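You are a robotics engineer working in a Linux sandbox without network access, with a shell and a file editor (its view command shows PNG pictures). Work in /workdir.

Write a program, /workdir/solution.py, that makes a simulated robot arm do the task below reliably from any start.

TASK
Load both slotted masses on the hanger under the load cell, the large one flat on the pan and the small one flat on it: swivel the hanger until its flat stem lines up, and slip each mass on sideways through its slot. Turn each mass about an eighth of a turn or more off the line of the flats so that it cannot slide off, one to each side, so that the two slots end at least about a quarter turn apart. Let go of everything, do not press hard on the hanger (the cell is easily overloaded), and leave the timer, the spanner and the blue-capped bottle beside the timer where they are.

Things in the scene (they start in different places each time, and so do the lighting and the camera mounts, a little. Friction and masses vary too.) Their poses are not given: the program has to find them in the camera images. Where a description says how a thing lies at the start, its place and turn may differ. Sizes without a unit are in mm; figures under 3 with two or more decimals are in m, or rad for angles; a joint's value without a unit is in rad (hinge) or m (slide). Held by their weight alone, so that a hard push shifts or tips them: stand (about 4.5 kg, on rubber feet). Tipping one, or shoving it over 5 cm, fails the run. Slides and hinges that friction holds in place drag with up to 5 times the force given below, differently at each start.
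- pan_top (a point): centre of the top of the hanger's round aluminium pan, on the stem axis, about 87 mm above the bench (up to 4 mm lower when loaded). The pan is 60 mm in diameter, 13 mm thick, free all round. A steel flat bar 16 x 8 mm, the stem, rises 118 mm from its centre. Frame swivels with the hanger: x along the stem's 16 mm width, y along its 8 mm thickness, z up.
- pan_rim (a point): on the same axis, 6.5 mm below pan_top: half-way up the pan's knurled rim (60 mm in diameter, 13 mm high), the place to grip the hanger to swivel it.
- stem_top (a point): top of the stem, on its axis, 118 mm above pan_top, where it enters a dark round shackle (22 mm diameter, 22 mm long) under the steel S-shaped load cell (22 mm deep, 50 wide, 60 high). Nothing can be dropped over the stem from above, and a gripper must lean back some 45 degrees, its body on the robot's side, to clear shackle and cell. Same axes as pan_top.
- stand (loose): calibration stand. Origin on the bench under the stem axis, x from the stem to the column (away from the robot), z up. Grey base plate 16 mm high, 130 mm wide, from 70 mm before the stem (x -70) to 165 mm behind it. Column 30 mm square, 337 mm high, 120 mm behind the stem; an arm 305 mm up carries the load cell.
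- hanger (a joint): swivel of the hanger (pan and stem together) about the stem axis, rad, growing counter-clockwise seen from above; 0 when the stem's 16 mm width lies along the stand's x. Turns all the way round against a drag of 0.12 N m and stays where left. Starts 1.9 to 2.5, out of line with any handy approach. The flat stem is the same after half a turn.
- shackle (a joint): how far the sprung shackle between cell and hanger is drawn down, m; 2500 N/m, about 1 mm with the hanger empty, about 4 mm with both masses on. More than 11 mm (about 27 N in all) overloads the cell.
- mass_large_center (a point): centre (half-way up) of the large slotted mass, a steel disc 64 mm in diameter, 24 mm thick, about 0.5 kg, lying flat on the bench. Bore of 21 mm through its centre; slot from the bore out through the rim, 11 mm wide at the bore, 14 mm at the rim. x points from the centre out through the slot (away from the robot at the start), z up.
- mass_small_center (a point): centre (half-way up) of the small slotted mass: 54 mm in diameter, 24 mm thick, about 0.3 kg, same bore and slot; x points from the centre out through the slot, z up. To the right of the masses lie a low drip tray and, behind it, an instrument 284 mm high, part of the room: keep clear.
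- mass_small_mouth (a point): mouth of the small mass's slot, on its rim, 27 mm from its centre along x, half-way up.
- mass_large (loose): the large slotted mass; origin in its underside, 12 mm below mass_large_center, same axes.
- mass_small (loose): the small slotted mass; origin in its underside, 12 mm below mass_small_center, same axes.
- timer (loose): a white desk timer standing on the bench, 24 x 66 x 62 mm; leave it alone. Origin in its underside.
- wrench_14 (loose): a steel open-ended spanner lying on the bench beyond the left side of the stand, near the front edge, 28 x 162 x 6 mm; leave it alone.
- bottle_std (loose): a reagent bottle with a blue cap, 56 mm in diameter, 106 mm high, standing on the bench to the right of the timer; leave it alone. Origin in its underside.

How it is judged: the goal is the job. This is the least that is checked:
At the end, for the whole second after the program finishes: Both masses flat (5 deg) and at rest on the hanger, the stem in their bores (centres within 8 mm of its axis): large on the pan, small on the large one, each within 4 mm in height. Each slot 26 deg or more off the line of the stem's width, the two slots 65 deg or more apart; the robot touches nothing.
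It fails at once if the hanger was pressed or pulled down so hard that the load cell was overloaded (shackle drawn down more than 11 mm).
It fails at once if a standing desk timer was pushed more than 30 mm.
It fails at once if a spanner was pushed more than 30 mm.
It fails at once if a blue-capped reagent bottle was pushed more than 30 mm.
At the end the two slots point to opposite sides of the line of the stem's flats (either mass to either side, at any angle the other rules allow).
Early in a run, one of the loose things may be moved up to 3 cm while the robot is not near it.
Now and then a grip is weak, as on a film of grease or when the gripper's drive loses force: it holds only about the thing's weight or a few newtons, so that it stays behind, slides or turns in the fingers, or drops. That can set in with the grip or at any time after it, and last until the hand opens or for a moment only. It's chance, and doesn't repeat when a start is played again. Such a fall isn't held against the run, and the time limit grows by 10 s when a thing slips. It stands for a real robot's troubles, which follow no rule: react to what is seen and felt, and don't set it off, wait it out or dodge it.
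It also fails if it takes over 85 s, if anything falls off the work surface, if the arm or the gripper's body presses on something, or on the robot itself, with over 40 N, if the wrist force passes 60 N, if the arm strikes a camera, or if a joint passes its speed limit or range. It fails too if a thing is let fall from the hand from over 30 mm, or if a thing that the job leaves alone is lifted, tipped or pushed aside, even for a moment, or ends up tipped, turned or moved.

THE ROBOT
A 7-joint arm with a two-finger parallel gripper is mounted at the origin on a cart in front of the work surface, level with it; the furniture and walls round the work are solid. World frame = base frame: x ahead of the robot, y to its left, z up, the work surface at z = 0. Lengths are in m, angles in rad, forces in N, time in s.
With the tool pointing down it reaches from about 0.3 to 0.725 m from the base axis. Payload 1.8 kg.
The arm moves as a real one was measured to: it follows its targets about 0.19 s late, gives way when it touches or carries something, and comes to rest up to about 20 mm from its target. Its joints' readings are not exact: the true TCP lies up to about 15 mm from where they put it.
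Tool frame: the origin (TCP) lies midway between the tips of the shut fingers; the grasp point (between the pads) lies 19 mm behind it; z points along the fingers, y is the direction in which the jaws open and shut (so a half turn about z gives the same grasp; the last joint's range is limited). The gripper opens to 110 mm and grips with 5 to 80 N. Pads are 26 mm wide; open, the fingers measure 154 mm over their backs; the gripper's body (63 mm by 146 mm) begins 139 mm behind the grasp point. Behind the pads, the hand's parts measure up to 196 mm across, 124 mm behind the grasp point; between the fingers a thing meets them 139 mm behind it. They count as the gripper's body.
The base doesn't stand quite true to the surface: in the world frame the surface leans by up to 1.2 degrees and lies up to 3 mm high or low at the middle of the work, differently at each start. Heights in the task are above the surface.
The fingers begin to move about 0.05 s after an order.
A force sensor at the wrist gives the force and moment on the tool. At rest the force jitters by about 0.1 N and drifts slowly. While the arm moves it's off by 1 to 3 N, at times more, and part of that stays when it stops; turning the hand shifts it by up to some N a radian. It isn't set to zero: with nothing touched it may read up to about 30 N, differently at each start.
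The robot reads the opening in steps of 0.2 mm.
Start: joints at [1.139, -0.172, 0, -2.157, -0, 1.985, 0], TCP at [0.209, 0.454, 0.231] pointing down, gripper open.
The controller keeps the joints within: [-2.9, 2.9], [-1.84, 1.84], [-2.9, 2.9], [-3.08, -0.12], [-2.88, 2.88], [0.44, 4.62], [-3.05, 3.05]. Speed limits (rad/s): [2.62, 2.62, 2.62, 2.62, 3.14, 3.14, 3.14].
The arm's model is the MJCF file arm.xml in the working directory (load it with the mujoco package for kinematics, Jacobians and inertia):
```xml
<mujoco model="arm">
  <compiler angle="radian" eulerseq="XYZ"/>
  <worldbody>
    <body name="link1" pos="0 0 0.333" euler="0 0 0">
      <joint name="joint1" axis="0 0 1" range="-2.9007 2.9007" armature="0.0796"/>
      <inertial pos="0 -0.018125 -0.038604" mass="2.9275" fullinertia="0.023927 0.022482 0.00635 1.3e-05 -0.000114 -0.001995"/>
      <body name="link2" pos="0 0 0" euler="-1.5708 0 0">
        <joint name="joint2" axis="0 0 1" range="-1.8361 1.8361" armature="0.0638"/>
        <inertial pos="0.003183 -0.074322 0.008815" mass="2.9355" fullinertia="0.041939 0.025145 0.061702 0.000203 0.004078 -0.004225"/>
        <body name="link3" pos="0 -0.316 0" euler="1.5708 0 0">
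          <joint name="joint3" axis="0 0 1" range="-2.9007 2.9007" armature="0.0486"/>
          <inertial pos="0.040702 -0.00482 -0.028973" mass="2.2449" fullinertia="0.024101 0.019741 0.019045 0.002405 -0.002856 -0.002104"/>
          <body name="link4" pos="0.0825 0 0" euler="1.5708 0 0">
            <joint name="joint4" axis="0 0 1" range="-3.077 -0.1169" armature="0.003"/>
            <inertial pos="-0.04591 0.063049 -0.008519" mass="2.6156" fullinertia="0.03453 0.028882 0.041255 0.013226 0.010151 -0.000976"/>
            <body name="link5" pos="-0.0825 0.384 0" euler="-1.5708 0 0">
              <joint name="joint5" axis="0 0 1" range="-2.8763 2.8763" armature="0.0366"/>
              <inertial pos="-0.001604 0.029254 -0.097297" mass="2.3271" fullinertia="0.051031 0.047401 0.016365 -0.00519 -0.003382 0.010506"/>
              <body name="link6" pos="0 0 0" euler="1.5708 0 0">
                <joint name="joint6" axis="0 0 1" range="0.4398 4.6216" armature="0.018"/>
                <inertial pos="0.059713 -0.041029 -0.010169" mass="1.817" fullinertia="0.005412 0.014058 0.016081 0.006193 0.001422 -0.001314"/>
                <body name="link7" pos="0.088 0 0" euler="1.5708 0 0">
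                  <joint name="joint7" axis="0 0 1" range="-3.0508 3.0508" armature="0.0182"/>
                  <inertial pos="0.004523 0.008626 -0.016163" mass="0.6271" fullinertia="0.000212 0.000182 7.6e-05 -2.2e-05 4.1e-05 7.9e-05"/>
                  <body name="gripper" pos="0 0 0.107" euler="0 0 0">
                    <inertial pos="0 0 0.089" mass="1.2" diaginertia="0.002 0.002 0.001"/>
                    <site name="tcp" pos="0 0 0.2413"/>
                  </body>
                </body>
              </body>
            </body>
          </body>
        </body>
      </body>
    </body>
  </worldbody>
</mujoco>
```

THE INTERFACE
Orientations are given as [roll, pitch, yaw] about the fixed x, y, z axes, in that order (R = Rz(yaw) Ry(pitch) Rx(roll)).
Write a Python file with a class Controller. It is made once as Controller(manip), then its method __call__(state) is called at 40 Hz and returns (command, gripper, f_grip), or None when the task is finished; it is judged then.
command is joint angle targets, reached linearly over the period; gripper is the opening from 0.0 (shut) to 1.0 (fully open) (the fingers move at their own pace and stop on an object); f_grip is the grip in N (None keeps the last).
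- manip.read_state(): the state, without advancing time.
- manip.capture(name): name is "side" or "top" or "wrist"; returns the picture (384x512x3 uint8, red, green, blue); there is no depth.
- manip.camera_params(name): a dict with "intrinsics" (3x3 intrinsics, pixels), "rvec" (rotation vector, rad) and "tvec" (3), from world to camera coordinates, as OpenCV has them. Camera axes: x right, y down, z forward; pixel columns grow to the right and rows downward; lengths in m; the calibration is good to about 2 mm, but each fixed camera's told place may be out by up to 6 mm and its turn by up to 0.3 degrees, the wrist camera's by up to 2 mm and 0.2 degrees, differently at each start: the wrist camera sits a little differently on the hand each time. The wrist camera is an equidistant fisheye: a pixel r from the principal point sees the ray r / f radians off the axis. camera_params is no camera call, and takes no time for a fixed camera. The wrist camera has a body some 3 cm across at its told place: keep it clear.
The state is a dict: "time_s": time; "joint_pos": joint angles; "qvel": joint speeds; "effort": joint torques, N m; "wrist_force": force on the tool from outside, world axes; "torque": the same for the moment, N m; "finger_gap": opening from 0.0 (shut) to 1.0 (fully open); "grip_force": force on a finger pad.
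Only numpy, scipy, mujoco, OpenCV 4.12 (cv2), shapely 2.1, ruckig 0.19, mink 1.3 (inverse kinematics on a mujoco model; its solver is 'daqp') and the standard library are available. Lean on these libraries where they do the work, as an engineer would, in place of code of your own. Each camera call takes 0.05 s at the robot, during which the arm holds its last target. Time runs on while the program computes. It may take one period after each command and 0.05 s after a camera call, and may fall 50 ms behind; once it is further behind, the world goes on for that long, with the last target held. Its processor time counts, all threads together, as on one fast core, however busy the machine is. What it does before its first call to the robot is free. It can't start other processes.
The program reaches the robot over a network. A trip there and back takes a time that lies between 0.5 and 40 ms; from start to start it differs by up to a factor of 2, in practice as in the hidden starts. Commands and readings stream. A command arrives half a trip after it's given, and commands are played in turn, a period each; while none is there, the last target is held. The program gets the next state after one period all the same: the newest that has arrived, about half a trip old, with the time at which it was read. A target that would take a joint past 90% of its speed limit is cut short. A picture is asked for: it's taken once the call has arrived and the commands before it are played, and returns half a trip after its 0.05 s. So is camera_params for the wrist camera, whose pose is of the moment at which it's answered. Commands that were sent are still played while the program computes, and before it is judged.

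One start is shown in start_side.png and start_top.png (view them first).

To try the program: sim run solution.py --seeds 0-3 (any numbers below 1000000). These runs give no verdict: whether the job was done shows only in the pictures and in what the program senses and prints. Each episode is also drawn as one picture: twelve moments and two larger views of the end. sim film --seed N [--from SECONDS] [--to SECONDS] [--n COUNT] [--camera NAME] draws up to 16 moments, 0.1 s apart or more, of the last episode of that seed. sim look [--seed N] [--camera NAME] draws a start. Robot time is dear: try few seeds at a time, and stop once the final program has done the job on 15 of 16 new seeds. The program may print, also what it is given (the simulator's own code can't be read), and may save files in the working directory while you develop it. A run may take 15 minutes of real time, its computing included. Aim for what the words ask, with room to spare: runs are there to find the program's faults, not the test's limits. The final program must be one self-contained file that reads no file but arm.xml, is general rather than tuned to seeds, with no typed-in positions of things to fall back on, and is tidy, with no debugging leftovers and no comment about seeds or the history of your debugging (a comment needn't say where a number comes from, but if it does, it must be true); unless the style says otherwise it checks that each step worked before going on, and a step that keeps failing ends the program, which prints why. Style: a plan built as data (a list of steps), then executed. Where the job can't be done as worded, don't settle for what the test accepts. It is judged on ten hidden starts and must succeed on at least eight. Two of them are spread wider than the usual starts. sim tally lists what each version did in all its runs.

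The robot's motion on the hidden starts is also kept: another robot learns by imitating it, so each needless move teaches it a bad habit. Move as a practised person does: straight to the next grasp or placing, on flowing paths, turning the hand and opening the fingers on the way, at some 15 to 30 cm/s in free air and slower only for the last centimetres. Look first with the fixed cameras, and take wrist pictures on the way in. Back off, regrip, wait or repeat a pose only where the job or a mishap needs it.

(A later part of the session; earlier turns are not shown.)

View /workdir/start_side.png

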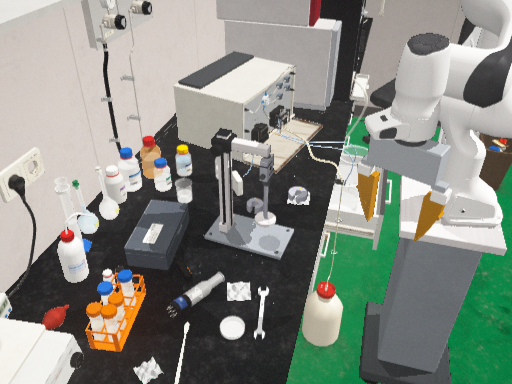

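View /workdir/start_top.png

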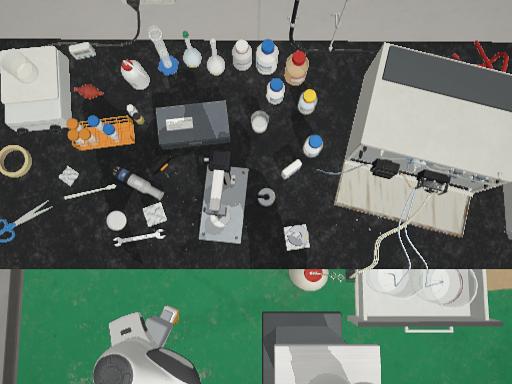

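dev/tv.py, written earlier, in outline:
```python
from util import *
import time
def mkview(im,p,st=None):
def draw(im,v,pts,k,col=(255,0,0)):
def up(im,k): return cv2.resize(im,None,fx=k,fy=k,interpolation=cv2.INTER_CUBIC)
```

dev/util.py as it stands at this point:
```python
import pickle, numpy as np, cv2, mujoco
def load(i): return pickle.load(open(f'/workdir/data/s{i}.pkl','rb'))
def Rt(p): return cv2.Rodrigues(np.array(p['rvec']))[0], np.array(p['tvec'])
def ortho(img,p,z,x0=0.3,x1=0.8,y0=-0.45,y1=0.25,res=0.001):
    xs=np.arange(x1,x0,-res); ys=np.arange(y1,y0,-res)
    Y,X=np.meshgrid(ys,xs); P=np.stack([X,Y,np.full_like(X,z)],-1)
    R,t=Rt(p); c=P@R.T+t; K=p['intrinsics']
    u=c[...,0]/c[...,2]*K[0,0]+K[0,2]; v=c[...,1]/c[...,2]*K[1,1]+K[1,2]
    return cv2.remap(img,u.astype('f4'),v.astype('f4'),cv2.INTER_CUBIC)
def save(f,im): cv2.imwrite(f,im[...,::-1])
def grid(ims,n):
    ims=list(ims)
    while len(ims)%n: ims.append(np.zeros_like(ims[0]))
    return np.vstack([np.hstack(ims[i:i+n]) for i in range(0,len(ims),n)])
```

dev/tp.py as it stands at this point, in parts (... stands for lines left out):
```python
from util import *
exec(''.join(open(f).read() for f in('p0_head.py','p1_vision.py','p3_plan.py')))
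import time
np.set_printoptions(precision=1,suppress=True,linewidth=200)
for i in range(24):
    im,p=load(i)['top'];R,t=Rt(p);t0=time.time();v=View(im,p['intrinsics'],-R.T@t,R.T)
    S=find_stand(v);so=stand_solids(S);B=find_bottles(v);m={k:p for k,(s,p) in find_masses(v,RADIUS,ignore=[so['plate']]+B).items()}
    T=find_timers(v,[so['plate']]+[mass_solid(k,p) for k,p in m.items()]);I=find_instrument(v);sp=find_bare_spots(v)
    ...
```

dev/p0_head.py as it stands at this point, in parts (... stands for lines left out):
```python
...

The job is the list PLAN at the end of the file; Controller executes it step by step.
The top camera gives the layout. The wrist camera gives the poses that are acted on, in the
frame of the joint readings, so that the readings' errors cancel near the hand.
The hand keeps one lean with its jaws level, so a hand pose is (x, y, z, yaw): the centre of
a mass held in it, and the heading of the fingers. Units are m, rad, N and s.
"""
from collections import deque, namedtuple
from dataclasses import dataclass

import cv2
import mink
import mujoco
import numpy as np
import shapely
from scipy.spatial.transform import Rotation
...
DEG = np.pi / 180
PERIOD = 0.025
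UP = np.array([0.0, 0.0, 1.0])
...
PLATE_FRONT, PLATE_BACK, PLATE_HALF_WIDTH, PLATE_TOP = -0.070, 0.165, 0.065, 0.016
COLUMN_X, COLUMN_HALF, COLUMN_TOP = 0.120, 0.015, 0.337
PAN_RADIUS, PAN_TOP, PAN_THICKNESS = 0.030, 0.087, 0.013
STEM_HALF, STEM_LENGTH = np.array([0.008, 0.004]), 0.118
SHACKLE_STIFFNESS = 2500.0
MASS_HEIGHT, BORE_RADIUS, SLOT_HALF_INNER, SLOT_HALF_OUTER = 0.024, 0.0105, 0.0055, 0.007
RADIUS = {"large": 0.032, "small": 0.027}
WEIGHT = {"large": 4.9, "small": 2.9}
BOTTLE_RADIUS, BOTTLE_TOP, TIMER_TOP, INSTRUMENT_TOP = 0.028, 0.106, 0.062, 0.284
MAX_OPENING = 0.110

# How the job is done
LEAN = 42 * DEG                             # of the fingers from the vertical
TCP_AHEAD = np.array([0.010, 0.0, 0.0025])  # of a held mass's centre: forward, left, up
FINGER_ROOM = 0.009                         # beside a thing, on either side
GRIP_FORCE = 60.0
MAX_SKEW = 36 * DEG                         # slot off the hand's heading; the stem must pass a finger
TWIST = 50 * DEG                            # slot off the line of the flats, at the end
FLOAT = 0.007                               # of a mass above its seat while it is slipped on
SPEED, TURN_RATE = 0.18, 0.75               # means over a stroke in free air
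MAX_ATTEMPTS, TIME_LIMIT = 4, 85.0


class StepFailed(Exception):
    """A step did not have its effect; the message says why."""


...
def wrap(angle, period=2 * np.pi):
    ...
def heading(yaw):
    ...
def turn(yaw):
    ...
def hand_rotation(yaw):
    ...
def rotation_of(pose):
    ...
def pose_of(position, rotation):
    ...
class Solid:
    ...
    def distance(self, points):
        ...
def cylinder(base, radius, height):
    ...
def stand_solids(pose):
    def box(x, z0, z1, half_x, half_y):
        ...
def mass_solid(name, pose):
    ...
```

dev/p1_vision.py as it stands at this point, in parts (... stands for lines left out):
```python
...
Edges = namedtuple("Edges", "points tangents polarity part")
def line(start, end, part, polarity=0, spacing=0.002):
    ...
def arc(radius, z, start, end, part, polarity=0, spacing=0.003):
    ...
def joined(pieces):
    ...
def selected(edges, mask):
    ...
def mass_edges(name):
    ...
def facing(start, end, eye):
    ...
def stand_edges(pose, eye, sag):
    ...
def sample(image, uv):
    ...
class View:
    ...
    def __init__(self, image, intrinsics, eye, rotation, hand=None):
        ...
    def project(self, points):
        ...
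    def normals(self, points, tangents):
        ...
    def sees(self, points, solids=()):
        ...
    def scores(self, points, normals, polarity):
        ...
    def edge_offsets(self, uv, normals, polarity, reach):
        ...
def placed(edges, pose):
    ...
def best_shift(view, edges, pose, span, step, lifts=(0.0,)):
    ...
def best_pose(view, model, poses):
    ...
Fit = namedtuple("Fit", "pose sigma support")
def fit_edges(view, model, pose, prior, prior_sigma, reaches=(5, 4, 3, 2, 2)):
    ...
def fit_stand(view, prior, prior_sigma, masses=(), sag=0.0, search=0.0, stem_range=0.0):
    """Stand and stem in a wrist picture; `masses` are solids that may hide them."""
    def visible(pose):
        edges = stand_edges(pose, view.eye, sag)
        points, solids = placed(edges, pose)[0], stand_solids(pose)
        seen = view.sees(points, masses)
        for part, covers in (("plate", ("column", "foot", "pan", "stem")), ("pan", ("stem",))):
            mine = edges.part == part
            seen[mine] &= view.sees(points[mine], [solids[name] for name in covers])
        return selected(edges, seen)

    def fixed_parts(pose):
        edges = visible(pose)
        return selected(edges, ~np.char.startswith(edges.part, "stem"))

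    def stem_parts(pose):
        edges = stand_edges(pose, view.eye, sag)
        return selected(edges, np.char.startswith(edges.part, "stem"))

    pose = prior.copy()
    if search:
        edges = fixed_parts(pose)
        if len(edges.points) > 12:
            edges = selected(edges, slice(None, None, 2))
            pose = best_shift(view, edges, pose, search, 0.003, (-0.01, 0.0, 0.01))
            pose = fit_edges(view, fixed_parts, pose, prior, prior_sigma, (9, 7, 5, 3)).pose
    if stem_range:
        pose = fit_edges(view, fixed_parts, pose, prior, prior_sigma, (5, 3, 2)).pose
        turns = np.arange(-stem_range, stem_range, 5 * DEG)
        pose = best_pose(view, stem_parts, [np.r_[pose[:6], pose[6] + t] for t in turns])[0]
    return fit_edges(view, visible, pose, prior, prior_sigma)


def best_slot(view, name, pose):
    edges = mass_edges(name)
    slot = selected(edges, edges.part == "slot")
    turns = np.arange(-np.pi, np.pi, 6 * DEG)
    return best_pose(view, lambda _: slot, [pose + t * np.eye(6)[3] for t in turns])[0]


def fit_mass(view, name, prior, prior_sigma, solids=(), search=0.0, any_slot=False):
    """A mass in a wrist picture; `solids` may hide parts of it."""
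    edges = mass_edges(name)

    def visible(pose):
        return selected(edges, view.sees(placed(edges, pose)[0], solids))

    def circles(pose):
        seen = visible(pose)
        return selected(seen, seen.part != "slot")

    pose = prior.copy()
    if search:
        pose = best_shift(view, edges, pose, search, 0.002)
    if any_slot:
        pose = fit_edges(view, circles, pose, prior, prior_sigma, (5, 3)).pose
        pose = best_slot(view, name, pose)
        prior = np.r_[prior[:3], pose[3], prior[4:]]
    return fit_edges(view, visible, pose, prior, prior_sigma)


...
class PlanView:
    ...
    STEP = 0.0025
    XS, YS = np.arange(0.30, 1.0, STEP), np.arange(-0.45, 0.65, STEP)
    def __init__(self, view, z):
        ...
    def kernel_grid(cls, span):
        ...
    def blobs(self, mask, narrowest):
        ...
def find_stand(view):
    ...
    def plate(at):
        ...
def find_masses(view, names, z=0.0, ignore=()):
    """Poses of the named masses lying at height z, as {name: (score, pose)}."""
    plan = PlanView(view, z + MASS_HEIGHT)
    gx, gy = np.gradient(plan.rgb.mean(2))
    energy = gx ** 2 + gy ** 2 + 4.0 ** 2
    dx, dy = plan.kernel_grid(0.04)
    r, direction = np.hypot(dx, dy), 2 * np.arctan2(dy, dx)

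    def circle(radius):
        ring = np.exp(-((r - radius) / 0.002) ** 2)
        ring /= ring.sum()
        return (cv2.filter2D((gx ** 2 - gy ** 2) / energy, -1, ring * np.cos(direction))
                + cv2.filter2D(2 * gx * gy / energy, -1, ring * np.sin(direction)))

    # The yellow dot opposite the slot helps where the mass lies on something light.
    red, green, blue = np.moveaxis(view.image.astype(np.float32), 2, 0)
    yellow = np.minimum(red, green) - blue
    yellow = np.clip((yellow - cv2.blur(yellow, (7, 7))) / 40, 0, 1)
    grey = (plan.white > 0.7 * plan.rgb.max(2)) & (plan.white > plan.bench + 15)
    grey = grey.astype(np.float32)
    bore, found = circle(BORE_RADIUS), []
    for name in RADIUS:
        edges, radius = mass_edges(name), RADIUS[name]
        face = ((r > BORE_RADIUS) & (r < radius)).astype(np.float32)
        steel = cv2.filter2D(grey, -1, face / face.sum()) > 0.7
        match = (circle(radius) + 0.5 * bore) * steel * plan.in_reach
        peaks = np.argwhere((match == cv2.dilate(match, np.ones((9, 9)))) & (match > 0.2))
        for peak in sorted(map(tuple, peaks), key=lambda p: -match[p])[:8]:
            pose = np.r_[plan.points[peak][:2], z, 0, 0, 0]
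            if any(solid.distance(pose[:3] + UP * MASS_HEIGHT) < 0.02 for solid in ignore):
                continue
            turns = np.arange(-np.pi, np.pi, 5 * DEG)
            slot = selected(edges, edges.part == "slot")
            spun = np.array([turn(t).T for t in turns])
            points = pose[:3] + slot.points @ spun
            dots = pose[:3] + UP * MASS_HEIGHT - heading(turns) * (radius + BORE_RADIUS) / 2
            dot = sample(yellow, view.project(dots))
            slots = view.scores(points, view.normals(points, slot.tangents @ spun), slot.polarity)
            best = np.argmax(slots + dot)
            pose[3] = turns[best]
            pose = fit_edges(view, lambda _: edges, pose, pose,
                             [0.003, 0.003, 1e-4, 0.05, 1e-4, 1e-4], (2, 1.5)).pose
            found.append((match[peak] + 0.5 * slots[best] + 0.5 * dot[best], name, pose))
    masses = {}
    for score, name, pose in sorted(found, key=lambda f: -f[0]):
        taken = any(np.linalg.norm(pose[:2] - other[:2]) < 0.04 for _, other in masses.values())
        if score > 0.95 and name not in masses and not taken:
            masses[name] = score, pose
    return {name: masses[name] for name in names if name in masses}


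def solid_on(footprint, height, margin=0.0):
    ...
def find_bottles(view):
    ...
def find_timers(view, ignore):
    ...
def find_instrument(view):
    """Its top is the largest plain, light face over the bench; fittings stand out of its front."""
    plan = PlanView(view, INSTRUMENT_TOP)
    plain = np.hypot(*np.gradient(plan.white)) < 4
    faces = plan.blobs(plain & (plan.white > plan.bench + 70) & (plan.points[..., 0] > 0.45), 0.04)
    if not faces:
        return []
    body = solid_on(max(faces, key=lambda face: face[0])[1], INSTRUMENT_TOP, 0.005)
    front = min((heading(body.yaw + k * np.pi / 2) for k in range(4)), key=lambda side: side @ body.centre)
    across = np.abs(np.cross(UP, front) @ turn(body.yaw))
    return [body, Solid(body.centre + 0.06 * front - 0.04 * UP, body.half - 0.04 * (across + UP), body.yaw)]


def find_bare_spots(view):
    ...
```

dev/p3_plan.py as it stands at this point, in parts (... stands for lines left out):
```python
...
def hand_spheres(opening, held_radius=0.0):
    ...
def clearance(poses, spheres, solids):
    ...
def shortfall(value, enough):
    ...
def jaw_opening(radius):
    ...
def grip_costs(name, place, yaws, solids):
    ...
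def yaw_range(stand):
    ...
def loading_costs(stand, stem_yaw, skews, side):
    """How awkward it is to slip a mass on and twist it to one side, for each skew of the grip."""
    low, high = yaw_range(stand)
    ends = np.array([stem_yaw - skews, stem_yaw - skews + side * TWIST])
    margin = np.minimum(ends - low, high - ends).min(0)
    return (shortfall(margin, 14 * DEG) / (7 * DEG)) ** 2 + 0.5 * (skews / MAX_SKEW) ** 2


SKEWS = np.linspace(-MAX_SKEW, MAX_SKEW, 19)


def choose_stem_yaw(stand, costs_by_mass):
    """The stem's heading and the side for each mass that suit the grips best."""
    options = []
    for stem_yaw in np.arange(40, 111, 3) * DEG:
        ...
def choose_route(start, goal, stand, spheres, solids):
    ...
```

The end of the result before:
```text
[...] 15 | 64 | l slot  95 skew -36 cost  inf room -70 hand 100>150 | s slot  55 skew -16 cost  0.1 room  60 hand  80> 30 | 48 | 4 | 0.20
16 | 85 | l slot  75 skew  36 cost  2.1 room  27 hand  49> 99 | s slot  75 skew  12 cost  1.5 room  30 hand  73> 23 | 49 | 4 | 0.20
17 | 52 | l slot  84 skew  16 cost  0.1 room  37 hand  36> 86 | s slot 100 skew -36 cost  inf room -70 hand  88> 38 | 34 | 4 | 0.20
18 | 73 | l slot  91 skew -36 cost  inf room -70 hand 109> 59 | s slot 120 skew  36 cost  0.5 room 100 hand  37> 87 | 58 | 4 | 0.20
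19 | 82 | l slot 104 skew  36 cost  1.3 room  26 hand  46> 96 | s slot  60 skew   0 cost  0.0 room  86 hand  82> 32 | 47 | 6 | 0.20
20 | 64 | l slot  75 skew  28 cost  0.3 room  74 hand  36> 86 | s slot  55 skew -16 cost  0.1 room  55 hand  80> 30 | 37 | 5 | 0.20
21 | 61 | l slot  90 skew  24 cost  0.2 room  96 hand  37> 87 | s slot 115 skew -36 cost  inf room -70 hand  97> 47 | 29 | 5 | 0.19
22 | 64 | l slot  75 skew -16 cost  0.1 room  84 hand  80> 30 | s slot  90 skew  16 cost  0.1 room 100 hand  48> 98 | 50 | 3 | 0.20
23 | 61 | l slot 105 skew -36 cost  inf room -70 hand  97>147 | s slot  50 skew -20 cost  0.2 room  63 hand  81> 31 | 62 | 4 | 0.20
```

```bash
cd /workdir/dev; cat > tq.py <<'E'
from tv import *
d=load(10);v=mkview(*d['top']);w=mkview(*d['side']);I=find_instrument(v);print(I)
a=up(v.image,6);b=up(w.image,6)
for s,c in zip(I,((255,0,0),(0,255,0))):
  for z in(-1,1):
    for im,vv in((a,v),(b,w)): cv2.polylines(im,[((vv.project(outline(s,z))+.5)*6).astype('i4')],True,c)
save('/tmp/z0.png',np.hstack([a[650:1450,1950:2850],b[300:1100,1150:2050]]))
E
python tq.py
```

View /tmp/z0.png

```text
[Solid(centre=array([ 0.742, -0.263,  0.142]), half=(np.float64(0.1931439333992059), np.float64(0.08496519511504975), 0.142), yaw=np.float64(1.3140879963615113), radius=0.005), Solid(centre=array([ 0.684, -0.247,  0.102]), half=array([0.153, 0.085, 0.102]), yaw=np.float64(1.3140879963615113), radius=0.0)]
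```

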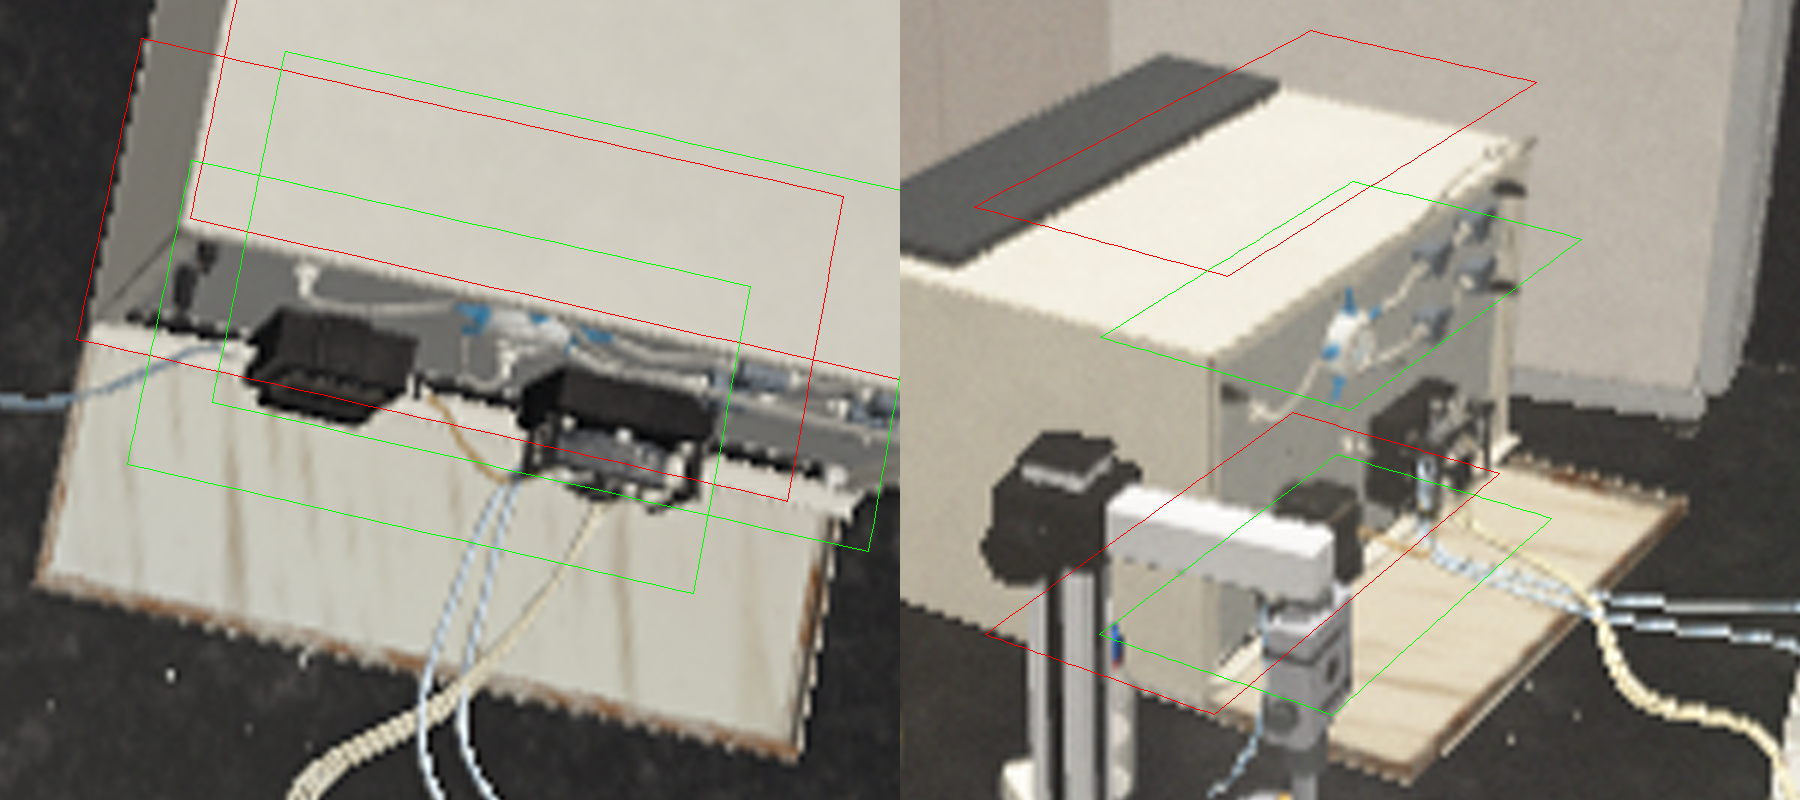

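```bash
cd /workdir/dev; python - <<'E'
s=open('p0_head.py').read()
s=s.replace("BOTTLE_RADIUS, BOTTLE_TOP, TIMER_TOP, INSTRUMENT_TOP = 0.028, 0.106, 0.062, 0.284","BOTTLE_RADIUS, BOTTLE_TOP, TIMER_TOP = 0.028, 0.106, 0.062\nINSTRUMENT_FACE, INSTRUMENT_TOP = 0.24, 0.284  # heights of its light top face and of the whole")
s=s.replace("[0.010, 0.0, 0.0025]","[0.008, 0.0, 0.0020]").replace("MAX_SKEW = 36","MAX_SKEW = 40")
open('p0_head.py','w').write(s)
s=open('p1_vision.py').read()
s=s.replace("PlanView(view, INSTRUMENT_TOP)","PlanView(view, INSTRUMENT_FACE)").replace("0.06 * front","0.05 * front")
open('p1_vision.py','w').write(s)
s=open('p3_plan.py').read().replace("MAX_SKEW, 19)","MAX_SKEW, 21)");open('p3_plan.py','w').write(s)
E
cat > p4_job.py <<'E'
# ---------------------------------------------------------------- the steps

class Job:
    """What is known of the scene, and the steps. A step yields once per control period."""

    def __init__(self, robot):
        self.robot = robot
        self.stand, self.stem_sigma = None, 0.5
        self.masses = {}        # poses of the masses, as last seen
        self.on_hanger = set()  # masses that rest on the hanger
        self.held, self.in_hand, self.as_gripped = None, None, None
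        self.top_offset = np.zeros(3)  # from the top camera's frame to that of the joint readings
        self.loose, self.instrument, self.bare_spots = [], [], None
        self.stem_goal, self.sides = None, None

    # -- what is where

    def solids(self, without=()):
        bystanders = [Solid(s.centre + self.top_offset, s.half, s.yaw, s.radius)
                      for s in self.loose + self.instrument]
        masses = [mass_solid(n, p) for n, p in self.masses.items() if n != self.held and n not in without]
        return bystanders + masses + [s for n, s in stand_solids(self.stand).items() if n not in without]

    def sag(self):
        return sum(WEIGHT[name] for name in self.on_hanger) / SHACKLE_STIFFNESS

    def seat(self, name):
        """Where the underside of a mass belongs, at the hanger's present load."""
        height = PAN_TOP - self.sag() + (MASS_HEIGHT if name == "small" else 0.0)
        return self.stand[:3] + rotation_of(self.stand)[:, 2] * height

    def stem_line(self, near):
        """The direction along the stem's width that is closest to a given one."""
        return near + wrap(self.stand[6] - near, np.pi)

    def held_pose(self, hand):
        position, rotation = self.in_hand
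        return pose_of(hand.tcp + hand.rotation @ position, hand.rotation @ rotation)

    def skew(self):
        rotation = hand_rotation(0.0) @ self.in_hand[1]
        return np.arctan2(rotation[1, 0], rotation[0, 0])

    def pose_to_hold(self, place, slot_yaw):
        """The hand pose that brings the held mass to a place, its slot at slot_yaw."""
        yaw = slot_yaw - self.skew()
        return np.r_[place - hand_rotation(yaw) @ self.in_hand[0] - turn(yaw) @ TCP_AHEAD, yaw]

    def off_stem(self, name):
        """The stem's axis as seen from a mass's centre: along the slot, and across it."""
        pose = self.masses[name]
        return ((self.seat(name) - pose[:3]) @ turn(pose[3]))[:2]

    def twist_of(self, name):
        return wrap(self.masses[name][3] - self.stem_line(self.stem_goal)) * self.sides[name]

    # -- looking

    def see_stand(self, view, search=0.0, stem_range=0.0):
        near = [mass_solid(n, p) for n, p in self.masses.items()]
        stem_sigma = max(np.hypot(self.stem_sigma, 1 * DEG), stem_range)
        spread, yaw_spread = (0.03, 0.1) if search else (0.004, 0.02)
        sigma = [spread, spread, min(spread, 0.01), yaw_spread, 0.01, 0.01, stem_sigma]
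        fit = fit_stand(view, self.stand, sigma, near, self.sag(), search, stem_range)
        if min(fit.support.get("plate", 0), fit.support.get("stem", 0), fit.support.get("pan", 1) + 0.2) < 0.5:
            return False if search else self.see_stand(view, 0.036, stem_range)
        for name in self.on_hanger:
            self.masses[name][:3] += fit.pose[:3] - self.stand[:3]
        self.stand, self.stem_sigma = fit.pose, fit.sigma[6]
        return True

    def see_mass(self, view, name, prior, search=0.0, tilt_sigma=0.03):
        solids = stand_solids(self.stand)
        covers = [solids["stem"], solids["column"], solids["pan"]]
        spread = max(search, 0.005)
        sigma = [spread, spread, min(spread, 0.007), 0.2, tilt_sigma, tilt_sigma]
        fit = fit_mass(view, name, prior, sigma, covers, search)
        return fit.pose if fit.support.get("rim", 0) > 0.6 and fit.support.get("slot", 0) > 0.45 else None

    def see_resting(self, view, name, search=0.0):
        pose = self.see_mass(view, name, self.masses[name], search)
        if pose is None and not search:
            return self.see_resting(view, name, 0.02)
        if pose is not None:
            self.masses[name] = pose
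        return pose is not None

    def see_held(self, view):
        """Measures the mass in the fingers, and fails if it has slipped in them."""
        name, (tcp, rotation, _) = self.held, view.hand
        self.masses[name] = self.held_pose(view.hand)
        pose = self.see_mass(view, name, self.masses[name], tilt_sigma=0.06)
        if pose is None:
            pose = self.see_mass(view, name, self.masses[name], 0.014, tilt_sigma=0.3)
        if pose is None:
            raise StepFailed(f"the {name} mass is not where it was gripped")
        self.masses[name] = pose
        self.in_hand = rotation.T @ (pose[:3] - tcp), rotation.T @ rotation_of(pose)
        self.as_gripped = self.as_gripped or self.in_hand
        slid = np.linalg.norm(self.in_hand[0] - self.as_gripped[0])
        turned = Rotation.from_matrix(self.in_hand[1] @ self.as_gripped[1].T).magnitude()
        if slid > 0.006 or turned > 7 * DEG:
            raise StepFailed(f"the {name} mass slipped {slid * 1e3:.0f} mm and {turned / DEG:.0f} degrees")

    def look_at_work(self):
        """The held mass and the stand, in one picture."""
        view = yield from self.robot.wrist_view()
        self.see_held(view)
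        return self.see_stand(view)

    def look_for_changes(self):
        """Follows loose things that have been moved a little since the survey."""
        view = self.robot.top_view()
        bottles = find_bottles(view)
        ignore = [stand_solids(self.stand)["plate"]] + [mass_solid(n, p) for n, p in self.masses.items()]
        for new in bottles + find_timers(view, ignore):
            self.loose = [new if np.linalg.norm(new.centre - old.centre) < 0.045
                          and new.half[2] == old.half[2] else old for old in self.loose]

    # -- moving

    def watch(self, force_limit):
        robot = self.robot
        if self.held and robot.gap < 2 * RADIUS[self.held] - 0.008:
            raise StepFailed(f"the {self.held} mass has left the fingers")
        if np.linalg.norm(robot.force) > force_limit:
            raise StepFailed(f"the hand met something, with {np.linalg.norm(robot.force):.0f} N")

    def run(self, seconds=None, left=0.0, force_limit=15.0, yielding=False, until=None):
        """Follows the path for some seconds, or to `left` seconds before the arm arrives."""
        robot = self.robot
        end = np.inf if seconds is None else robot.path.time + seconds
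        while robot.path.time < end and (seconds is not None or robot.remaining > left):
            yield
            self.watch(force_limit)
            if yielding:
                robot.give_way()
            if until and until():
                return True
        return False

    def travel(self, goal, without=()):
        """Starts along a clear route; returns as its last stroke begins."""
        robot = self.robot
        spheres = hand_spheres(robot.opening, RADIUS[self.held] if self.held else 0.0)
        *vias, goal = choose_route(robot.path.goal, goal, self.stand, spheres, self.solids(without))
        for via in vias:
            yield from self.run(0.5 * robot.move(via))
        robot.move(goal)

    def close_on(self, radius):
        robot = self.robot
        robot.opening, robot.in_contact = 0.0, True
        gaps = deque(maxlen=4)

        def stopped():
            gaps.append(robot.gap)
            return len(gaps) == 4 and max(gaps) < 2 * radius + 0.006 and np.ptp(gaps) < 0.0005

        yield from self.run(1.5, force_limit=25.0, yielding=True, until=stopped)
        robot.path.stop_at(robot.pose())
        if abs(robot.gap - 2 * radius) > 0.005:
            raise StepFailed(f"the fingers closed to {robot.gap * 1e3:.0f} mm")

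    def let_go(self, radius):
        robot = self.robot
        self.held, robot.payload, robot.opening = None, 0.0, jaw_opening(radius)
        yield from self.run(1.0, force_limit=25.0, until=lambda: robot.gap > 2 * radius + 0.008)
        robot.in_contact = False

    def back_off(self, distance=0.06):
        """Starts drawing the fingers back from around the hanger."""
        goal = self.robot.path.goal
        self.robot.move(goal + np.r_[0.012 * UP - distance * heading(goal[3]), 0], 0.65)

    def lower(self, place):
        """Lowers the held mass until what is under it takes its weight."""
        robot, weight = self.robot, WEIGHT[self.held]
        start = robot.force[2]
        for depth in (0.003, 0.008, 0.013):
            goal = robot.path.goal.copy()
            goal[2] = self.pose_to_hold(place - depth * UP, 0.0)[2]
            robot.move(goal, 0.35 + 35 * min(abs(goal[2] - robot.path.goal[2]), 0.02))
            if (yield from self.run(left=0.05, until=lambda: robot.force[2] - start > 0.6 * weight)):
                robot.path.stop_at(robot.path.at())
                self.masses[self.held] = self.held_pose(robot.hand())
                return
        raise StepFailed(f"nothing took the weight of the {self.held} mass")

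    # -- the steps of the plan

    def survey(self):
        view = self.robot.top_view()
        self.stand = find_stand(view)
        if self.stand is None:
            raise StepFailed("the stand is not in the top picture")
        self.stand[6] += 2.2  # the middle of the hanger's starting range
        plate, bottles = stand_solids(self.stand)["plate"], find_bottles(view)
        self.masses = find_masses(view, RADIUS, ignore=[plate] + bottles)
        if len(self.masses) < 2:
            raise StepFailed("the two masses are not both in the top picture")
        self.loose = bottles + find_timers(view, [plate] + [mass_solid(*m) for m in self.masses.items()])
        self.instrument, self.bare_spots = find_instrument(view), find_bare_spots(view)
        costs = {name: grip_costs(name, pose, pose[3] - SKEWS, self.solids(without=(name, "large")))
                 for name, pose in self.masses.items()}
        self.stem_goal, self.sides = choose_stem_yaw(self.stand, costs)
        yield

    def swivel(self):
        return wrap(self.stem_goal - self.stand[6] + np.pi / 4, np.pi) - np.pi / 4

    def rim_pose(self, yaw, back=0.0):
        rim = self.seat("large") - UP * (PAN_THICKNESS / 2 + 0.006)
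        return np.r_[rim + (0.004 - back) * heading(yaw) + 0.5 * back * UP, yaw]

    def rim_yaw(self):
        """A heading from which the whole swivel can be done in one turn of the hand."""
        low, high = yaw_range(self.stand)
        return np.clip(max(75 * DEG, 45 * DEG - self.swivel()), low, high - 10 * DEG)

    def grip_pan(self):
        robot = self.robot
        robot.opening = jaw_opening(PAN_RADIUS)
        first = robot.path is None
        if first:
            robot.set_out(self.rim_pose(self.rim_yaw(), 0.09))
        else:
            robot.move(self.rim_pose(self.rim_yaw(), 0.07))
        yield from self.run(left=0.4)
        before = self.stand[:3].copy()
        for _ in range(3):
            if self.see_stand((yield from robot.wrist_view()), 0.045, np.pi / 2):
                break
            yield from self.run(0.2)
        else:
            raise StepFailed("the hanger is not in the wrist picture")
        if first:
            self.follow_top_frame(self.stand[:3] - before)
        yaw = self.rim_yaw()
        robot.tare()
        yield from self.run(0.45 * robot.move(self.rim_pose(yaw, 0.04), 0.7))
        robot.move(self.rim_pose(yaw), 0.9)
        for _ in range(2):
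            yield from self.run(0.25, force_limit=10.0)
            self.see_stand((yield from robot.wrist_view()), stem_range=15 * DEG * (self.stem_sigma > 3 * DEG))
            robot.move(self.rim_pose(yaw), 0.35)
        yield from self.run(left=0.1, force_limit=10.0)
        robot.tare()
        yield from self.close_on(PAN_RADIUS)

    def follow_top_frame(self, shift):
        """Shifts the top camera's findings as it erred on the stand, unless that was moved."""
        if np.linalg.norm(shift[:2]) > 0.02:
            shift = shift * UP
        self.top_offset = shift
        for pose in self.masses.values():
            pose[:3] += shift

    def swivel_hanger(self):
        robot = self.robot
        low, high = yaw_range(self.stand)
        start = robot.path.goal
        yaw = np.clip(start[3] + self.swivel(), low, high)
        pivot = self.seat("large") - start[:3]
        robot.move(np.r_[start[:3] + pivot - turn(yaw - start[3]) @ pivot, yaw])
        yield from self.run(force_limit=18.0, yielding=True)
        turned = robot.pose()[3] - start[3]
        robot.opening = jaw_opening(PAN_RADIUS)
        view = yield from robot.wrist_view()
        expected, self.stand[6] = self.stand[6] + turned, self.stand[6] + turned / 2
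        seen = self.see_stand(view, stem_range=abs(turned) / 2 + 15 * DEG)
        yield from self.let_go(PAN_RADIUS)
        if not seen or abs(wrap(self.stand[6] - self.stem_goal, np.pi)) > 12 * DEG:
            raise StepFailed(f"the stem lags by {wrap(self.stand[6] - expected, np.pi) / DEG:.0f} degrees")
        self.back_off()
        yield from self.run(0.1)
        self.look_for_changes()
        yield from self.run(0.1)

    def grip_yaw(self, name, current=None):
        """The best heading at which to grip a mass for loading; None if it must be turned first."""
        pose = self.masses[name]
        slot = self.stem_goal + wrap(pose[3] - self.stem_goal)
        costs = (grip_costs(name, pose, slot - SKEWS, self.solids(without=(name,)))
                 + loading_costs(self.stand, self.stem_line(self.stem_goal), SKEWS, self.sides[name]))
        if current is not None:
            costs += ((slot - SKEWS - current) / (10 * DEG)) ** 2
        return slot - SKEWS[costs.argmin()] if np.isfinite(costs).any() else None

    def turning_yaw(self, name, current=None):
        """A heading at which to grip a mass in order to turn it, with no pad on the slot."""
        pose, yaws = self.masses[name], np.arange(0, 111, 4) * DEG
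        costs = grip_costs(name, pose, yaws, self.solids(without=(name,)))
        costs += 4 * (np.abs(wrap(pose[3] - yaws + np.pi / 2, np.pi)) < 25 * DEG)
        costs += (shortfall(100 * DEG, yaws + wrap(np.pi / 2 - pose[3])) / (15 * DEG)) ** 2
        costs += (shortfall(yaws + wrap(np.pi / 2 - pose[3]), 25 * DEG) / (15 * DEG)) ** 2
        costs += 0.5 * (wrap(pose[3] - yaws) / MAX_SKEW).clip(-2, 2) ** 2
        if current is not None:
            costs += ((yaws - current) / (10 * DEG)) ** 2
        if not np.isfinite(costs).any():
            raise StepFailed(f"there is no room to grip the {name} mass")
        return yaws[costs.argmin()]

    def grip_pose(self, name, yaw, above=0.0):
        return np.r_[self.masses[name][:3] + UP * (MASS_HEIGHT / 2 + above), yaw]

    def take(self, name):
        """Closes on a mass, and measures how it sits in the fingers."""
        robot = self.robot
        robot.tare()
        yield from self.close_on(RADIUS[name])
        view = yield from robot.wrist_view()
        if not self.see_resting(view, name):
            raise StepFailed(f"the {name} mass does not show between the fingers")
        tcp, rotation, _ = view.hand
        pose = self.masses[name]
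        self.in_hand = self.as_gripped = rotation.T @ (pose[:3] - tcp), rotation.T @ rotation_of(pose)
        self.held, robot.payload, robot.in_contact = name, WEIGHT[name], False
        self.on_hanger.discard(name)

    def pick_from_bench(self, name):
        """Grips and lifts a mass; returns whether that grip will do for loading it."""
        robot = self.robot

        def choose(current=None):
            yaw = self.grip_yaw(name, current)
            return (yaw, True) if yaw is not None else (self.turning_yaw(name, current), False)

        yaw, _ = choose()
        robot.opening = jaw_opening(RADIUS[name])
        yield from self.travel(self.grip_pose(name, yaw, 0.07) - np.r_[0.015 * heading(yaw), 0])
        yield from self.run(left=0.45)
        for _ in range(3):
            if self.see_resting((yield from robot.wrist_view()), name, 0.046):
                break
            yield from self.run(0.2)
        else:
            raise StepFailed(f"the {name} mass is not in the wrist picture")
        yaw, loadable = choose(yaw)
        goal = self.grip_pose(name, yaw, 0.045)
        aside = np.linalg.norm((goal - robot.path.goal)[:2]) + 0.05 * abs(yaw - robot.path.goal[3])
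        robot.move(goal, 0.45 + 8 * aside)
        yield from self.run(0.1 + 6 * aside)
        robot.tare()
        robot.move(self.grip_pose(name, yaw), 0.85)
        for _ in range(2):
            yield from self.run(0.2, force_limit=10.0)
            self.see_resting((yield from robot.wrist_view()), name)
            robot.move(self.grip_pose(name, yaw), 0.35)
        if (yield from self.run(left=0.1, until=lambda: robot.force[2] > 6.0)):
            robot.path.stop_at(robot.pose() + (0, 0, 0.002, 0))
            if robot.path.goal[2] > self.grip_pose(name, yaw)[2] + 0.012:
                raise StepFailed(f"a finger came down on something beside the {name} mass")
        yield from self.take(name)
        return loadable

    def put_on_bench(self, name):
        """Sets the held mass down nearby, where it is easy to grip and its slot points to the left."""
        robot = self.robot
        here, solids = robot.path.goal, self.solids()
        yaw = np.clip(80 * DEG - self.skew(), 20 * DEG, 95 * DEG)
        spots = self.bare_spots + self.top_offset
        poses = np.c_[spots + UP * MASS_HEIGHT / 2, np.full(len(spots), yaw)]
        spheres = hand_spheres(MAX_OPENING, RADIUS[name])
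        room = np.minimum(clearance(poses, spheres, solids),
                          clearance(np.c_[poses[:, :3], np.full(len(spots), 65 * DEG)], spheres, solids))
        if not len(spots) or room.max() < 0.005:
            raise StepFailed(f"there is no room to put the {name} mass down")
        spot = spots[np.argmin(np.linalg.norm(spots - here[:3], axis=1) + 10 * shortfall(room, 0.03))]
        if here[2] < 0.05:
            yield from self.run(0.6 * robot.move(here + (0, 0, 0.04, 0)))
        yield from self.travel(self.pose_to_hold(spot + 0.04 * UP, yaw + self.skew()))
        yield from self.run(left=0.45)
        robot.move(self.pose_to_hold(spot + 0.008 * UP, yaw + self.skew()))
        yield from self.run(left=0.15)
        yield from self.lower(spot)
        self.masses[name][4:] = 0.0
        yield from self.let_go(RADIUS[name])
        yield from self.run(0.5 * robot.move(robot.path.goal + (0, 0, 0.04, 0)))

    def pick_from_hanger(self, name):
        """Takes a fresh grip on a mass that rests on the hanger, and floats it."""
        robot = self.robot
        low, high = yaw_range(self.stand)
        slot = self.stem_goal + wrap(self.masses[name][3] - self.stem_goal)
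        to_go = self.sides[name] * (TWIST - self.twist_of(name))
        yaw = np.clip((low + high - to_go) / 2, slot - MAX_SKEW, slot + MAX_SKEW).clip(low, high)
        robot.opening = jaw_opening(RADIUS[name])
        robot.move(self.grip_pose(name, yaw, 0.003))
        yield from self.run(left=0.2, force_limit=10.0)
        if not self.see_resting((yield from robot.wrist_view()), name):
            raise StepFailed(f"the {name} mass does not show on the hanger")
        robot.move(self.grip_pose(name, yaw), 0.35)
        yield from self.run(force_limit=10.0)
        yield from self.take(name)
        robot.move(robot.path.goal + (0, 0, FLOAT + WEIGHT[name] / SHACKLE_STIFFNESS, 0))
        yield from self.run()

    def pick(self, name):
        if name in self.on_hanger:
            yield from self.pick_from_hanger(name)
            return
        for _ in range(4):
            if (yield from self.pick_from_bench(name)):
                return
            yield from self.put_on_bench(name)
        raise StepFailed(f"the {name} mass cannot be turned to a usable heading")

    def slot_pose(self, name, short, twist=0.0):
        """The hand pose with the held mass floating `short` of its seat, along the stem's width."""
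        line = self.stem_line(self.stem_goal)
        place = self.seat(name) + UP * FLOAT - short * heading(line + twist)
        return self.pose_to_hold(place, line + twist)

    def on_stem(self, name):
        along, across = self.off_stem(name)
        return (along < RADIUS[name] + STEM_HALF[0] and abs(across) < 0.008
                and self.masses[name][2] > self.seat(name)[2] - 0.01)

    def line_up(self, name):
        robot = self.robot
        if self.on_stem(name):
            return
        short = RADIUS[name] + STEM_HALF[0] + 0.018
        goal = self.slot_pose(name, short + 0.008)
        lift = robot.path.goal.copy()
        lift[2] = max(goal[2] - 0.02, lift[2])
        yield from self.run(0.45 * robot.move(lift))
        yield from self.travel(goal)
        yield from self.run(left=0.35)
        for _ in range(6):
            seen = yield from self.look_at_work()
            goal = self.slot_pose(name, short)
            change = (goal - robot.path.goal)[:3] @ turn(self.stem_line(self.stem_goal))
            robot.move(goal, 0.4 + 10 * np.linalg.norm(change))
            if seen and np.hypot(*change[1:]) < 0.003:
                return
            yield from self.run(left=0.25)
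        raise StepFailed(f"the slot of the {name} mass cannot be lined up with the stem")

    def slip_on(self, name):
        """Slides the slot along the stem until that is just behind the centre of the bore."""
        robot, home = self.robot, -0.0008
        if self.on_stem(name) and self.twist_of(name) ** 2 > (15 * DEG) ** 2:
            return
        robot.tare()
        way = np.linalg.norm((self.slot_pose(name, home) - robot.path.goal)[:2])
        end = robot.path.time + robot.move(self.slot_pose(name, home), 0.5 + 18 * way)
        while robot.path.time < end + 1.5:
            yield from self.run(0.25, force_limit=11.0, yielding=True)
            yield from self.look_at_work()
            if self.off_stem(name)[0] < 0.001 and robot.path.time > end - 0.2:
                return
            robot.move(self.slot_pose(name, home), 0.35)
        raise StepFailed(f"the {name} mass sticks {self.off_stem(name)[0] * 1e3:.0f} mm short")

    def twist(self, name):
        robot = self.robot
        low, high = yaw_range(self.stand)

        def goal():
            pose = self.slot_pose(name, -0.0005, self.sides[name] * TWIST)
            return np.r_[pose[:3], np.clip(pose[3], low - 4 * DEG, high + 4 * DEG)]

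        robot.move(goal())
        for _ in range(3):
            yield from self.run(0.35, force_limit=12.0, yielding=True)
            self.stem_sigma = np.hypot(self.stem_sigma, 2 * DEG)
            yield from self.look_at_work()
            robot.move(goal(), 0.4)
        yield from self.run(left=0.3, force_limit=12.0, yielding=True)

    def set_down(self, name):
        robot = self.robot
        yield from self.lower(self.seat(name) - UP * WEIGHT[name] / SHACKLE_STIFFNESS)
        self.on_hanger.add(name)
        yield from self.let_go(RADIUS[name])
        view = yield from robot.wrist_view()
        if not (self.see_resting(view, name) and self.see_stand(view)):
            raise StepFailed(f"the {name} mass does not show on the hanger")
        pose = self.masses[name]
        if np.linalg.norm(self.off_stem(name)) > 0.006 or abs(pose[2] - self.seat(name)[2]) > 0.007:
            raise StepFailed(f"the {name} mass is not on its seat")
        if self.twist_of(name) < 40 * DEG:
            raise StepFailed(f"the {name} mass is turned only {self.twist_of(name) / DEG:.0f} degrees")
        self.back_off()
        yield from self.run(0.35)

    def finish(self):
        yield from self.run(left=-0.1)

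    # -- after a step has failed

    def pause(self):
        for _ in range(8):
            yield

    def leave_pan(self):
        if self.robot.path is not None:
            self.robot.halt()
            self.robot.tare()
            yield from self.let_go(PAN_RADIUS)

    def recover_mass(self, name):
        """Gets the mass out of the hand, and finds out where it rests."""
        robot = self.robot
        robot.halt()
        yield from self.pause()
        robot.tare()
        if self.held and robot.gap > 2 * RADIUS[name] - 0.008:
            yield from self.unload(name)
        at_hanger = np.linalg.norm(robot.path.goal[:2] - self.stand[:2]) < 0.075
        yield from self.let_go(RADIUS[name])
        self.on_hanger.discard(name)
        view = yield from robot.wrist_view()
        if at_hanger:
            self.see_stand(view)
            self.masses[name] = np.r_[self.seat(name) * UP + robot.path.goal[:3] * (1, 1, 0),
                                      self.masses[name][3], 0, 0]
            if self.see_resting(view, name, 0.03) and self.on_stem(name):
                self.on_hanger.add(name)
                return
            self.back_off()
            yield from self.run()
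        yield from self.find_again(name)

    def unload(self, name):
        """Sets the held mass down: on the hanger if it is well over the pan, else on the bench."""
        robot = self.robot
        self.masses[name] = self.held_pose(robot.hand())
        if self.on_stem(name):
            along = self.off_stem(name)[0]
            if along < 0.015:
                yield from self.lower(self.seat(name) - UP * WEIGHT[name] / SHACKLE_STIFFNESS)
                return
            way = RADIUS[name] + 0.025 - along
            robot.move(robot.path.goal - np.r_[way * heading(self.masses[name][3]), 0], 0.8)
            yield from self.run(left=0.2, yielding=True)
        yield from self.put_on_bench(name)

    def find_again(self, name):
        """Looks for a mass under the hand, and failing that, moves aside for the top camera."""
        robot = self.robot
        goal = robot.path.goal.copy()
        if goal[2] < 0.07:
            robot.move(np.r_[goal[:2], 0.08, goal[3]])
            yield from self.run(left=0.15)
        view = yield from robot.wrist_view()
        last = self.masses[name]
        for level in self.stand[2] + np.array([0.0, PLATE_TOP]):
            self.masses[name] = np.r_[last[:2], level, last[3], 0, 0]
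            if self.see_resting(view, name, 0.046):
                return
        del self.masses[name]
        yield from self.travel(np.r_[self.stand[:3] + (-0.13, -0.02, 0.16), 60 * DEG])
        yield from self.run()
        view = robot.top_view()
        plate = stand_solids(self.stand)["plate"]
        others = [mass_solid(*mass) for mass in self.masses.items()]
        found = find_masses(view, [name], ignore=self.loose + others)
        self.masses[name] = found[name] + np.r_[self.top_offset, 0, 0, 0] if found else last
        if not found:
            raise StepFailed(f"the {name} mass is nowhere to be seen")
        if plate.distance(self.masses[name][:3]) < 0.005:
            self.masses[name][2] += PLATE_TOP


# ---------------------------------------------------------------- the plan and its execution

@dataclass(frozen=True)
class Step:
    name: str
    action: object
    args: tuple = ()
    recovery: object = None  # run after a failure, with the same arguments
    resume: str = ""         # the step to go on from after that


PLAN = [
    Step("survey the bench", Job.survey, resume="survey the bench"),
    Step("grip the pan", Job.grip_pan, (), Job.leave_pan, "grip the pan"),
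    Step("swivel the hanger", Job.swivel_hanger, (), Job.leave_pan, "grip the pan"),
    *(Step(f"{verb} the {name} mass", action, (name,), Job.recover_mass, f"pick the {name} mass")
      for name in ("large", "small")
      for verb, action in (("pick", Job.pick), ("line up", Job.line_up), ("slip on", Job.slip_on),
                           ("twist", Job.twist), ("set down", Job.set_down))),
    Step("stand clear", Job.finish, resume="stand clear"),
]


class Controller:
    def __init__(self, manip):
        self.robot = Robot(manip)
        self.job = Job(self.robot)
        self.execution = self.execute()

    def __call__(self, state):
        self.robot.sense(state)
        try:
            next(self.execution)
        except StopIteration:
            return None
        return self.robot.command()

    def execute(self):
        names, failures = [step.name for step in PLAN], Counter()
        index, recovering = 0, False
        while index < len(PLAN):
            step = PLAN[index]
            try:
                if not recovering:
                    yield from step.action(self.job, *step.args)
                    index += 1
                else:
                    if step.recovery:
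                        yield from step.recovery(self.job, *step.args)
                    index, recovering = names.index(step.resume), False
            except StepFailed as failure:
                failures[step.name] += 1
                recovering = True
                print(f"{self.robot.state['time_s']:.1f} s, {step.name}: {failure}")
                if failures[step.name] >= MAX_ATTEMPTS:
                    print(f"Giving up: '{step.name}' failed {MAX_ATTEMPTS} times.")
                    return
        twists = ", ".join(f"{name} {self.job.twist_of(name) * self.job.sides[name] / DEG:+.0f}"
                           for name in RADIUS)
        print(f"Both masses are loaded; slots off the flats, in degrees: {twists}.")
E
python - <<'E'
s=open('p0_head.py').read().replace("import deque, namedtuple","import Counter, deque, namedtuple").replace("MAX_ATTEMPTS, TIME_LIMIT = 4, 85.0","MAX_ATTEMPTS = 4");open('p0_head.py','w').write(s)
s=open('p1_vision.py').read()
s=s.replace(", search=0.0, any_slot=False):",", search=0.0):").replace("""    if search:
        pose = best_shift(view, edges, pose, search, 0.002)
    if any_slot:
""","""    if search:
        pose = best_shift(view, selected(edges, edges.part != "slot"), pose, search, 0.002)
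""").replace("as {name: (score, pose)}.","by name.").replace("for _, other in masses.values()","for other in masses.values()").replace("masses[name] = score, pose","masses[name] = pose")
open('p1_vision.py','w').write(s)
E
cat > dbg.py <<'E'


# ---- development logging
import pickle, time as _time
np.set_printoptions(precision=1, suppress=True, linewidth=200)
LOG=dict(ticks=[],fits=[],views=[],steps=[],top=[])
_C=Controller;_fs=fit_stand;_fm=fit_mass
def _rec(kind,view,f,extra):
    if not LOG['views'] or LOG['views'][-1]['id'] is not view:
        LOG['views'].append(dict(id=view,t=CUR.robot.state['time_s'],st=CUR.robot.state,step=LOG['steps'][-1][1]))
    LOG['fits'].append((len(LOG['views'])-1,kind,f.pose.copy(),f.sigma,f.support,extra))
def fit_stand(view,prior,sig,masses=(),sag=0.,search=0.,stem_range=0.):
    f=_fs(view,prior,sig,masses,sag,search,stem_range);_rec('stand',view,f,dict(prior=prior.copy(),sig=sig,sag=sag,search=search,stem_range=stem_range,masses={k:v.copy() for k,v in CUR.job.masses.items()}));return f
def fit_mass(view,name,prior,sig,solids=(),search=0.):
    f=_fm(view,name,prior,sig,solids,search);_rec(name,view,f,dict(prior=prior.copy(),sig=sig,search=search,stand=CUR.job.stand.copy(),held=CUR.job.held));return f
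def _wrap(s):
    def act(job,*a):
        LOG['steps'].append((job.robot.state['time_s'],s.name));yield from s.action(job,*a)
    def rec(job,*a):
        LOG['steps'].append((job.robot.state['time_s'],'RECOVER '+s.name));yield from s.recovery(job,*a)
    return Step(s.name,act,s.args,rec if s.recovery else None,s.resume)
PLAN=[_wrap(s) for s in PLAN]
class Controller(_C):
    def __init__(s,m):
        global CUR;CUR=s;super().__init__(m)
    def __call__(s,st):
        try: c=super().__call__(st)
        except Exception:
            import traceback;print(traceback.format_exc());c=None
        r=s.robot
        if c is not None: LOG['ticks'].append(dict(st=st,c=c,ref=None if r.path is None else r.path.at(),due=None if r.path is None else r.path.at(-.145),f=r.force,pose=r.pose(),bias=r.servo.bias.copy(),held=s.job.held))
        else:
            for n in ('side','top'): LOG['top'].append((r.manip.capture(n),r.manip.camera_params(n)))
            LOG['end']=r.manip.capture('wrist')
            for v in LOG['views']:
                w=v.pop('id');v.update(image=w.image,eye=w.eye,rot=w.rotation,hand=tuple(w.hand))
            LOG['K']=r.intrinsics;f='data/r%.2f.pkl'%_time.time();pickle.dump(LOG,open(f,'wb'));print(f,' '.join('%.1f'%t for t,n in LOG['steps']))
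        return c
E
cat > build.sh <<'E'
cd /workdir/dev; cat p0_head.py p1_vision.py p2_arm.py p3_plan.py p4_job.py > ../solution.py; cat ../solution.py dbg.py > run.py
E
cat > an.py <<'E'
import sys,glob,pickle
sys.path.insert(0,'/workdir');sys.path.insert(0,'/workdir/dev')
from solution import *
from util import save,grid
np.set_printoptions(precision=1,suppress=True,linewidth=220)
def getlog(k): return pickle.load(open(sorted(glob.glob('/workdir/data/r*.pkl'))[k],'rb'))
def view(L,i): v=L['views'][i];return View(v['image'],L['K'],v['eye'],v['rot'],Hand(*v['hand']))
def fits(L,t0=0,t1=999):
    last=None
    for i,k,p,s,sup,e in L['fits']:
        v=L['views'][i]
        if not t0<=v['t']<=t1: continue
        x=''
        if k!='stand':
            tcp,R,_=v['hand'];x='inhand %s'%(R.T@(p[:3]-tcp)*1e3) if e['held'] else '';last=(i,p)
        elif last and last[0]==i: x='rel %s tw %.1f'%((p[:3]+rotation_of(p)[:,2]*(last[1][2]-p[2])-last[1][:3])[:2]@turn(last[1][3])[:2,:2]*1e3,(last[1][3]-p[6])/DEG)
        print('%2d %5.2f %-12s %-5s'%(i,v['t'],v['step'][:12],k),p[:3]*1e3,p[3:]/DEG,'S' if e['search'] else '',' '.join('%s:%.1f'%(a[:6],b) for a,b in sup.items()),x)
def ticks(L,t0=0,t1=999,n=4):
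    for T in L['ticks'][::n]:
        t=T['st']['time_s']
        if t0<=t<=t1 and T['ref'] is not None:
            u=np.array([1e3,1e3,1e3,1/DEG]);print('%5.2f'%t,[s for a,s in L['steps'] if a<=t][-1][:10],T['pose']*u,'err',(T['pose']-T['due'])*u,'F',T['f'],'gap %.1f gf %.0f'%(T['st']['finger_gap']*110,T['st']['grip_force']))
def pics(L,idx,f='/tmp/z0.png',n=5,k=2):
    o=[]
    for i in idx:
        v=view(L,i);im=cv2.resize(v.image,None,fx=k,fy=k,interpolation=cv2.INTER_CUBIC)
        for j,kind,p,s,sup,e in L['fits']:
            if j==i:
                P=placed(stand_edges(p,v.eye,e['sag']) if kind=='stand' else mass_edges(kind),p)[0]
                for u in v.project(P): cv2.circle(im,tuple(((u+.5)*k-.5).round().astype(int).tolist()),0,(255,0,0) if kind=='stand' else (0,160,255),-1)
        im=im[70*k:310*k,140*k:380*k].copy();cv2.putText(im,'%d %.1f'%(i,L['views'][i]['t']),(5,20),0,.7,(255,255,0),2);o.append(im)
    save(f,grid(o,n))
E
sh build.sh; cd ..; sim run dev/run.py --seeds 1
```

```text
seed 1: ran (19.02 s, 0.39 s of it while the program computed)
  peaks (forces smoothed over 0.04 s; joint_speed as a share of its limit): {'wrist_N': 25.19, 'joint_speed': 0.74}
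  printed:
    1.4 s, grip the pan: the hand met something, with 17 N
    12.7 s, twist the large mass: the large mass is not where it was gripped
    15.6 s, twist the large mass: the large mass is nowhere to be seen
    16.5 s, twist the large mass: the large mass is nowhere to be seen
    17.4 s, twist the large mass: the large mass is nowhere to be seen
    Giving up: 'twist the large mass' failed 4 times.
    data/r1799215732.59.pkl 0.0 0.3 1.4 1.4 3.6 6.1 9.2 10.5 11.9 12.7 15.6 16.5
seed 1 drawn, picture: /workdir/pics/film_26_1.png
1 run
```

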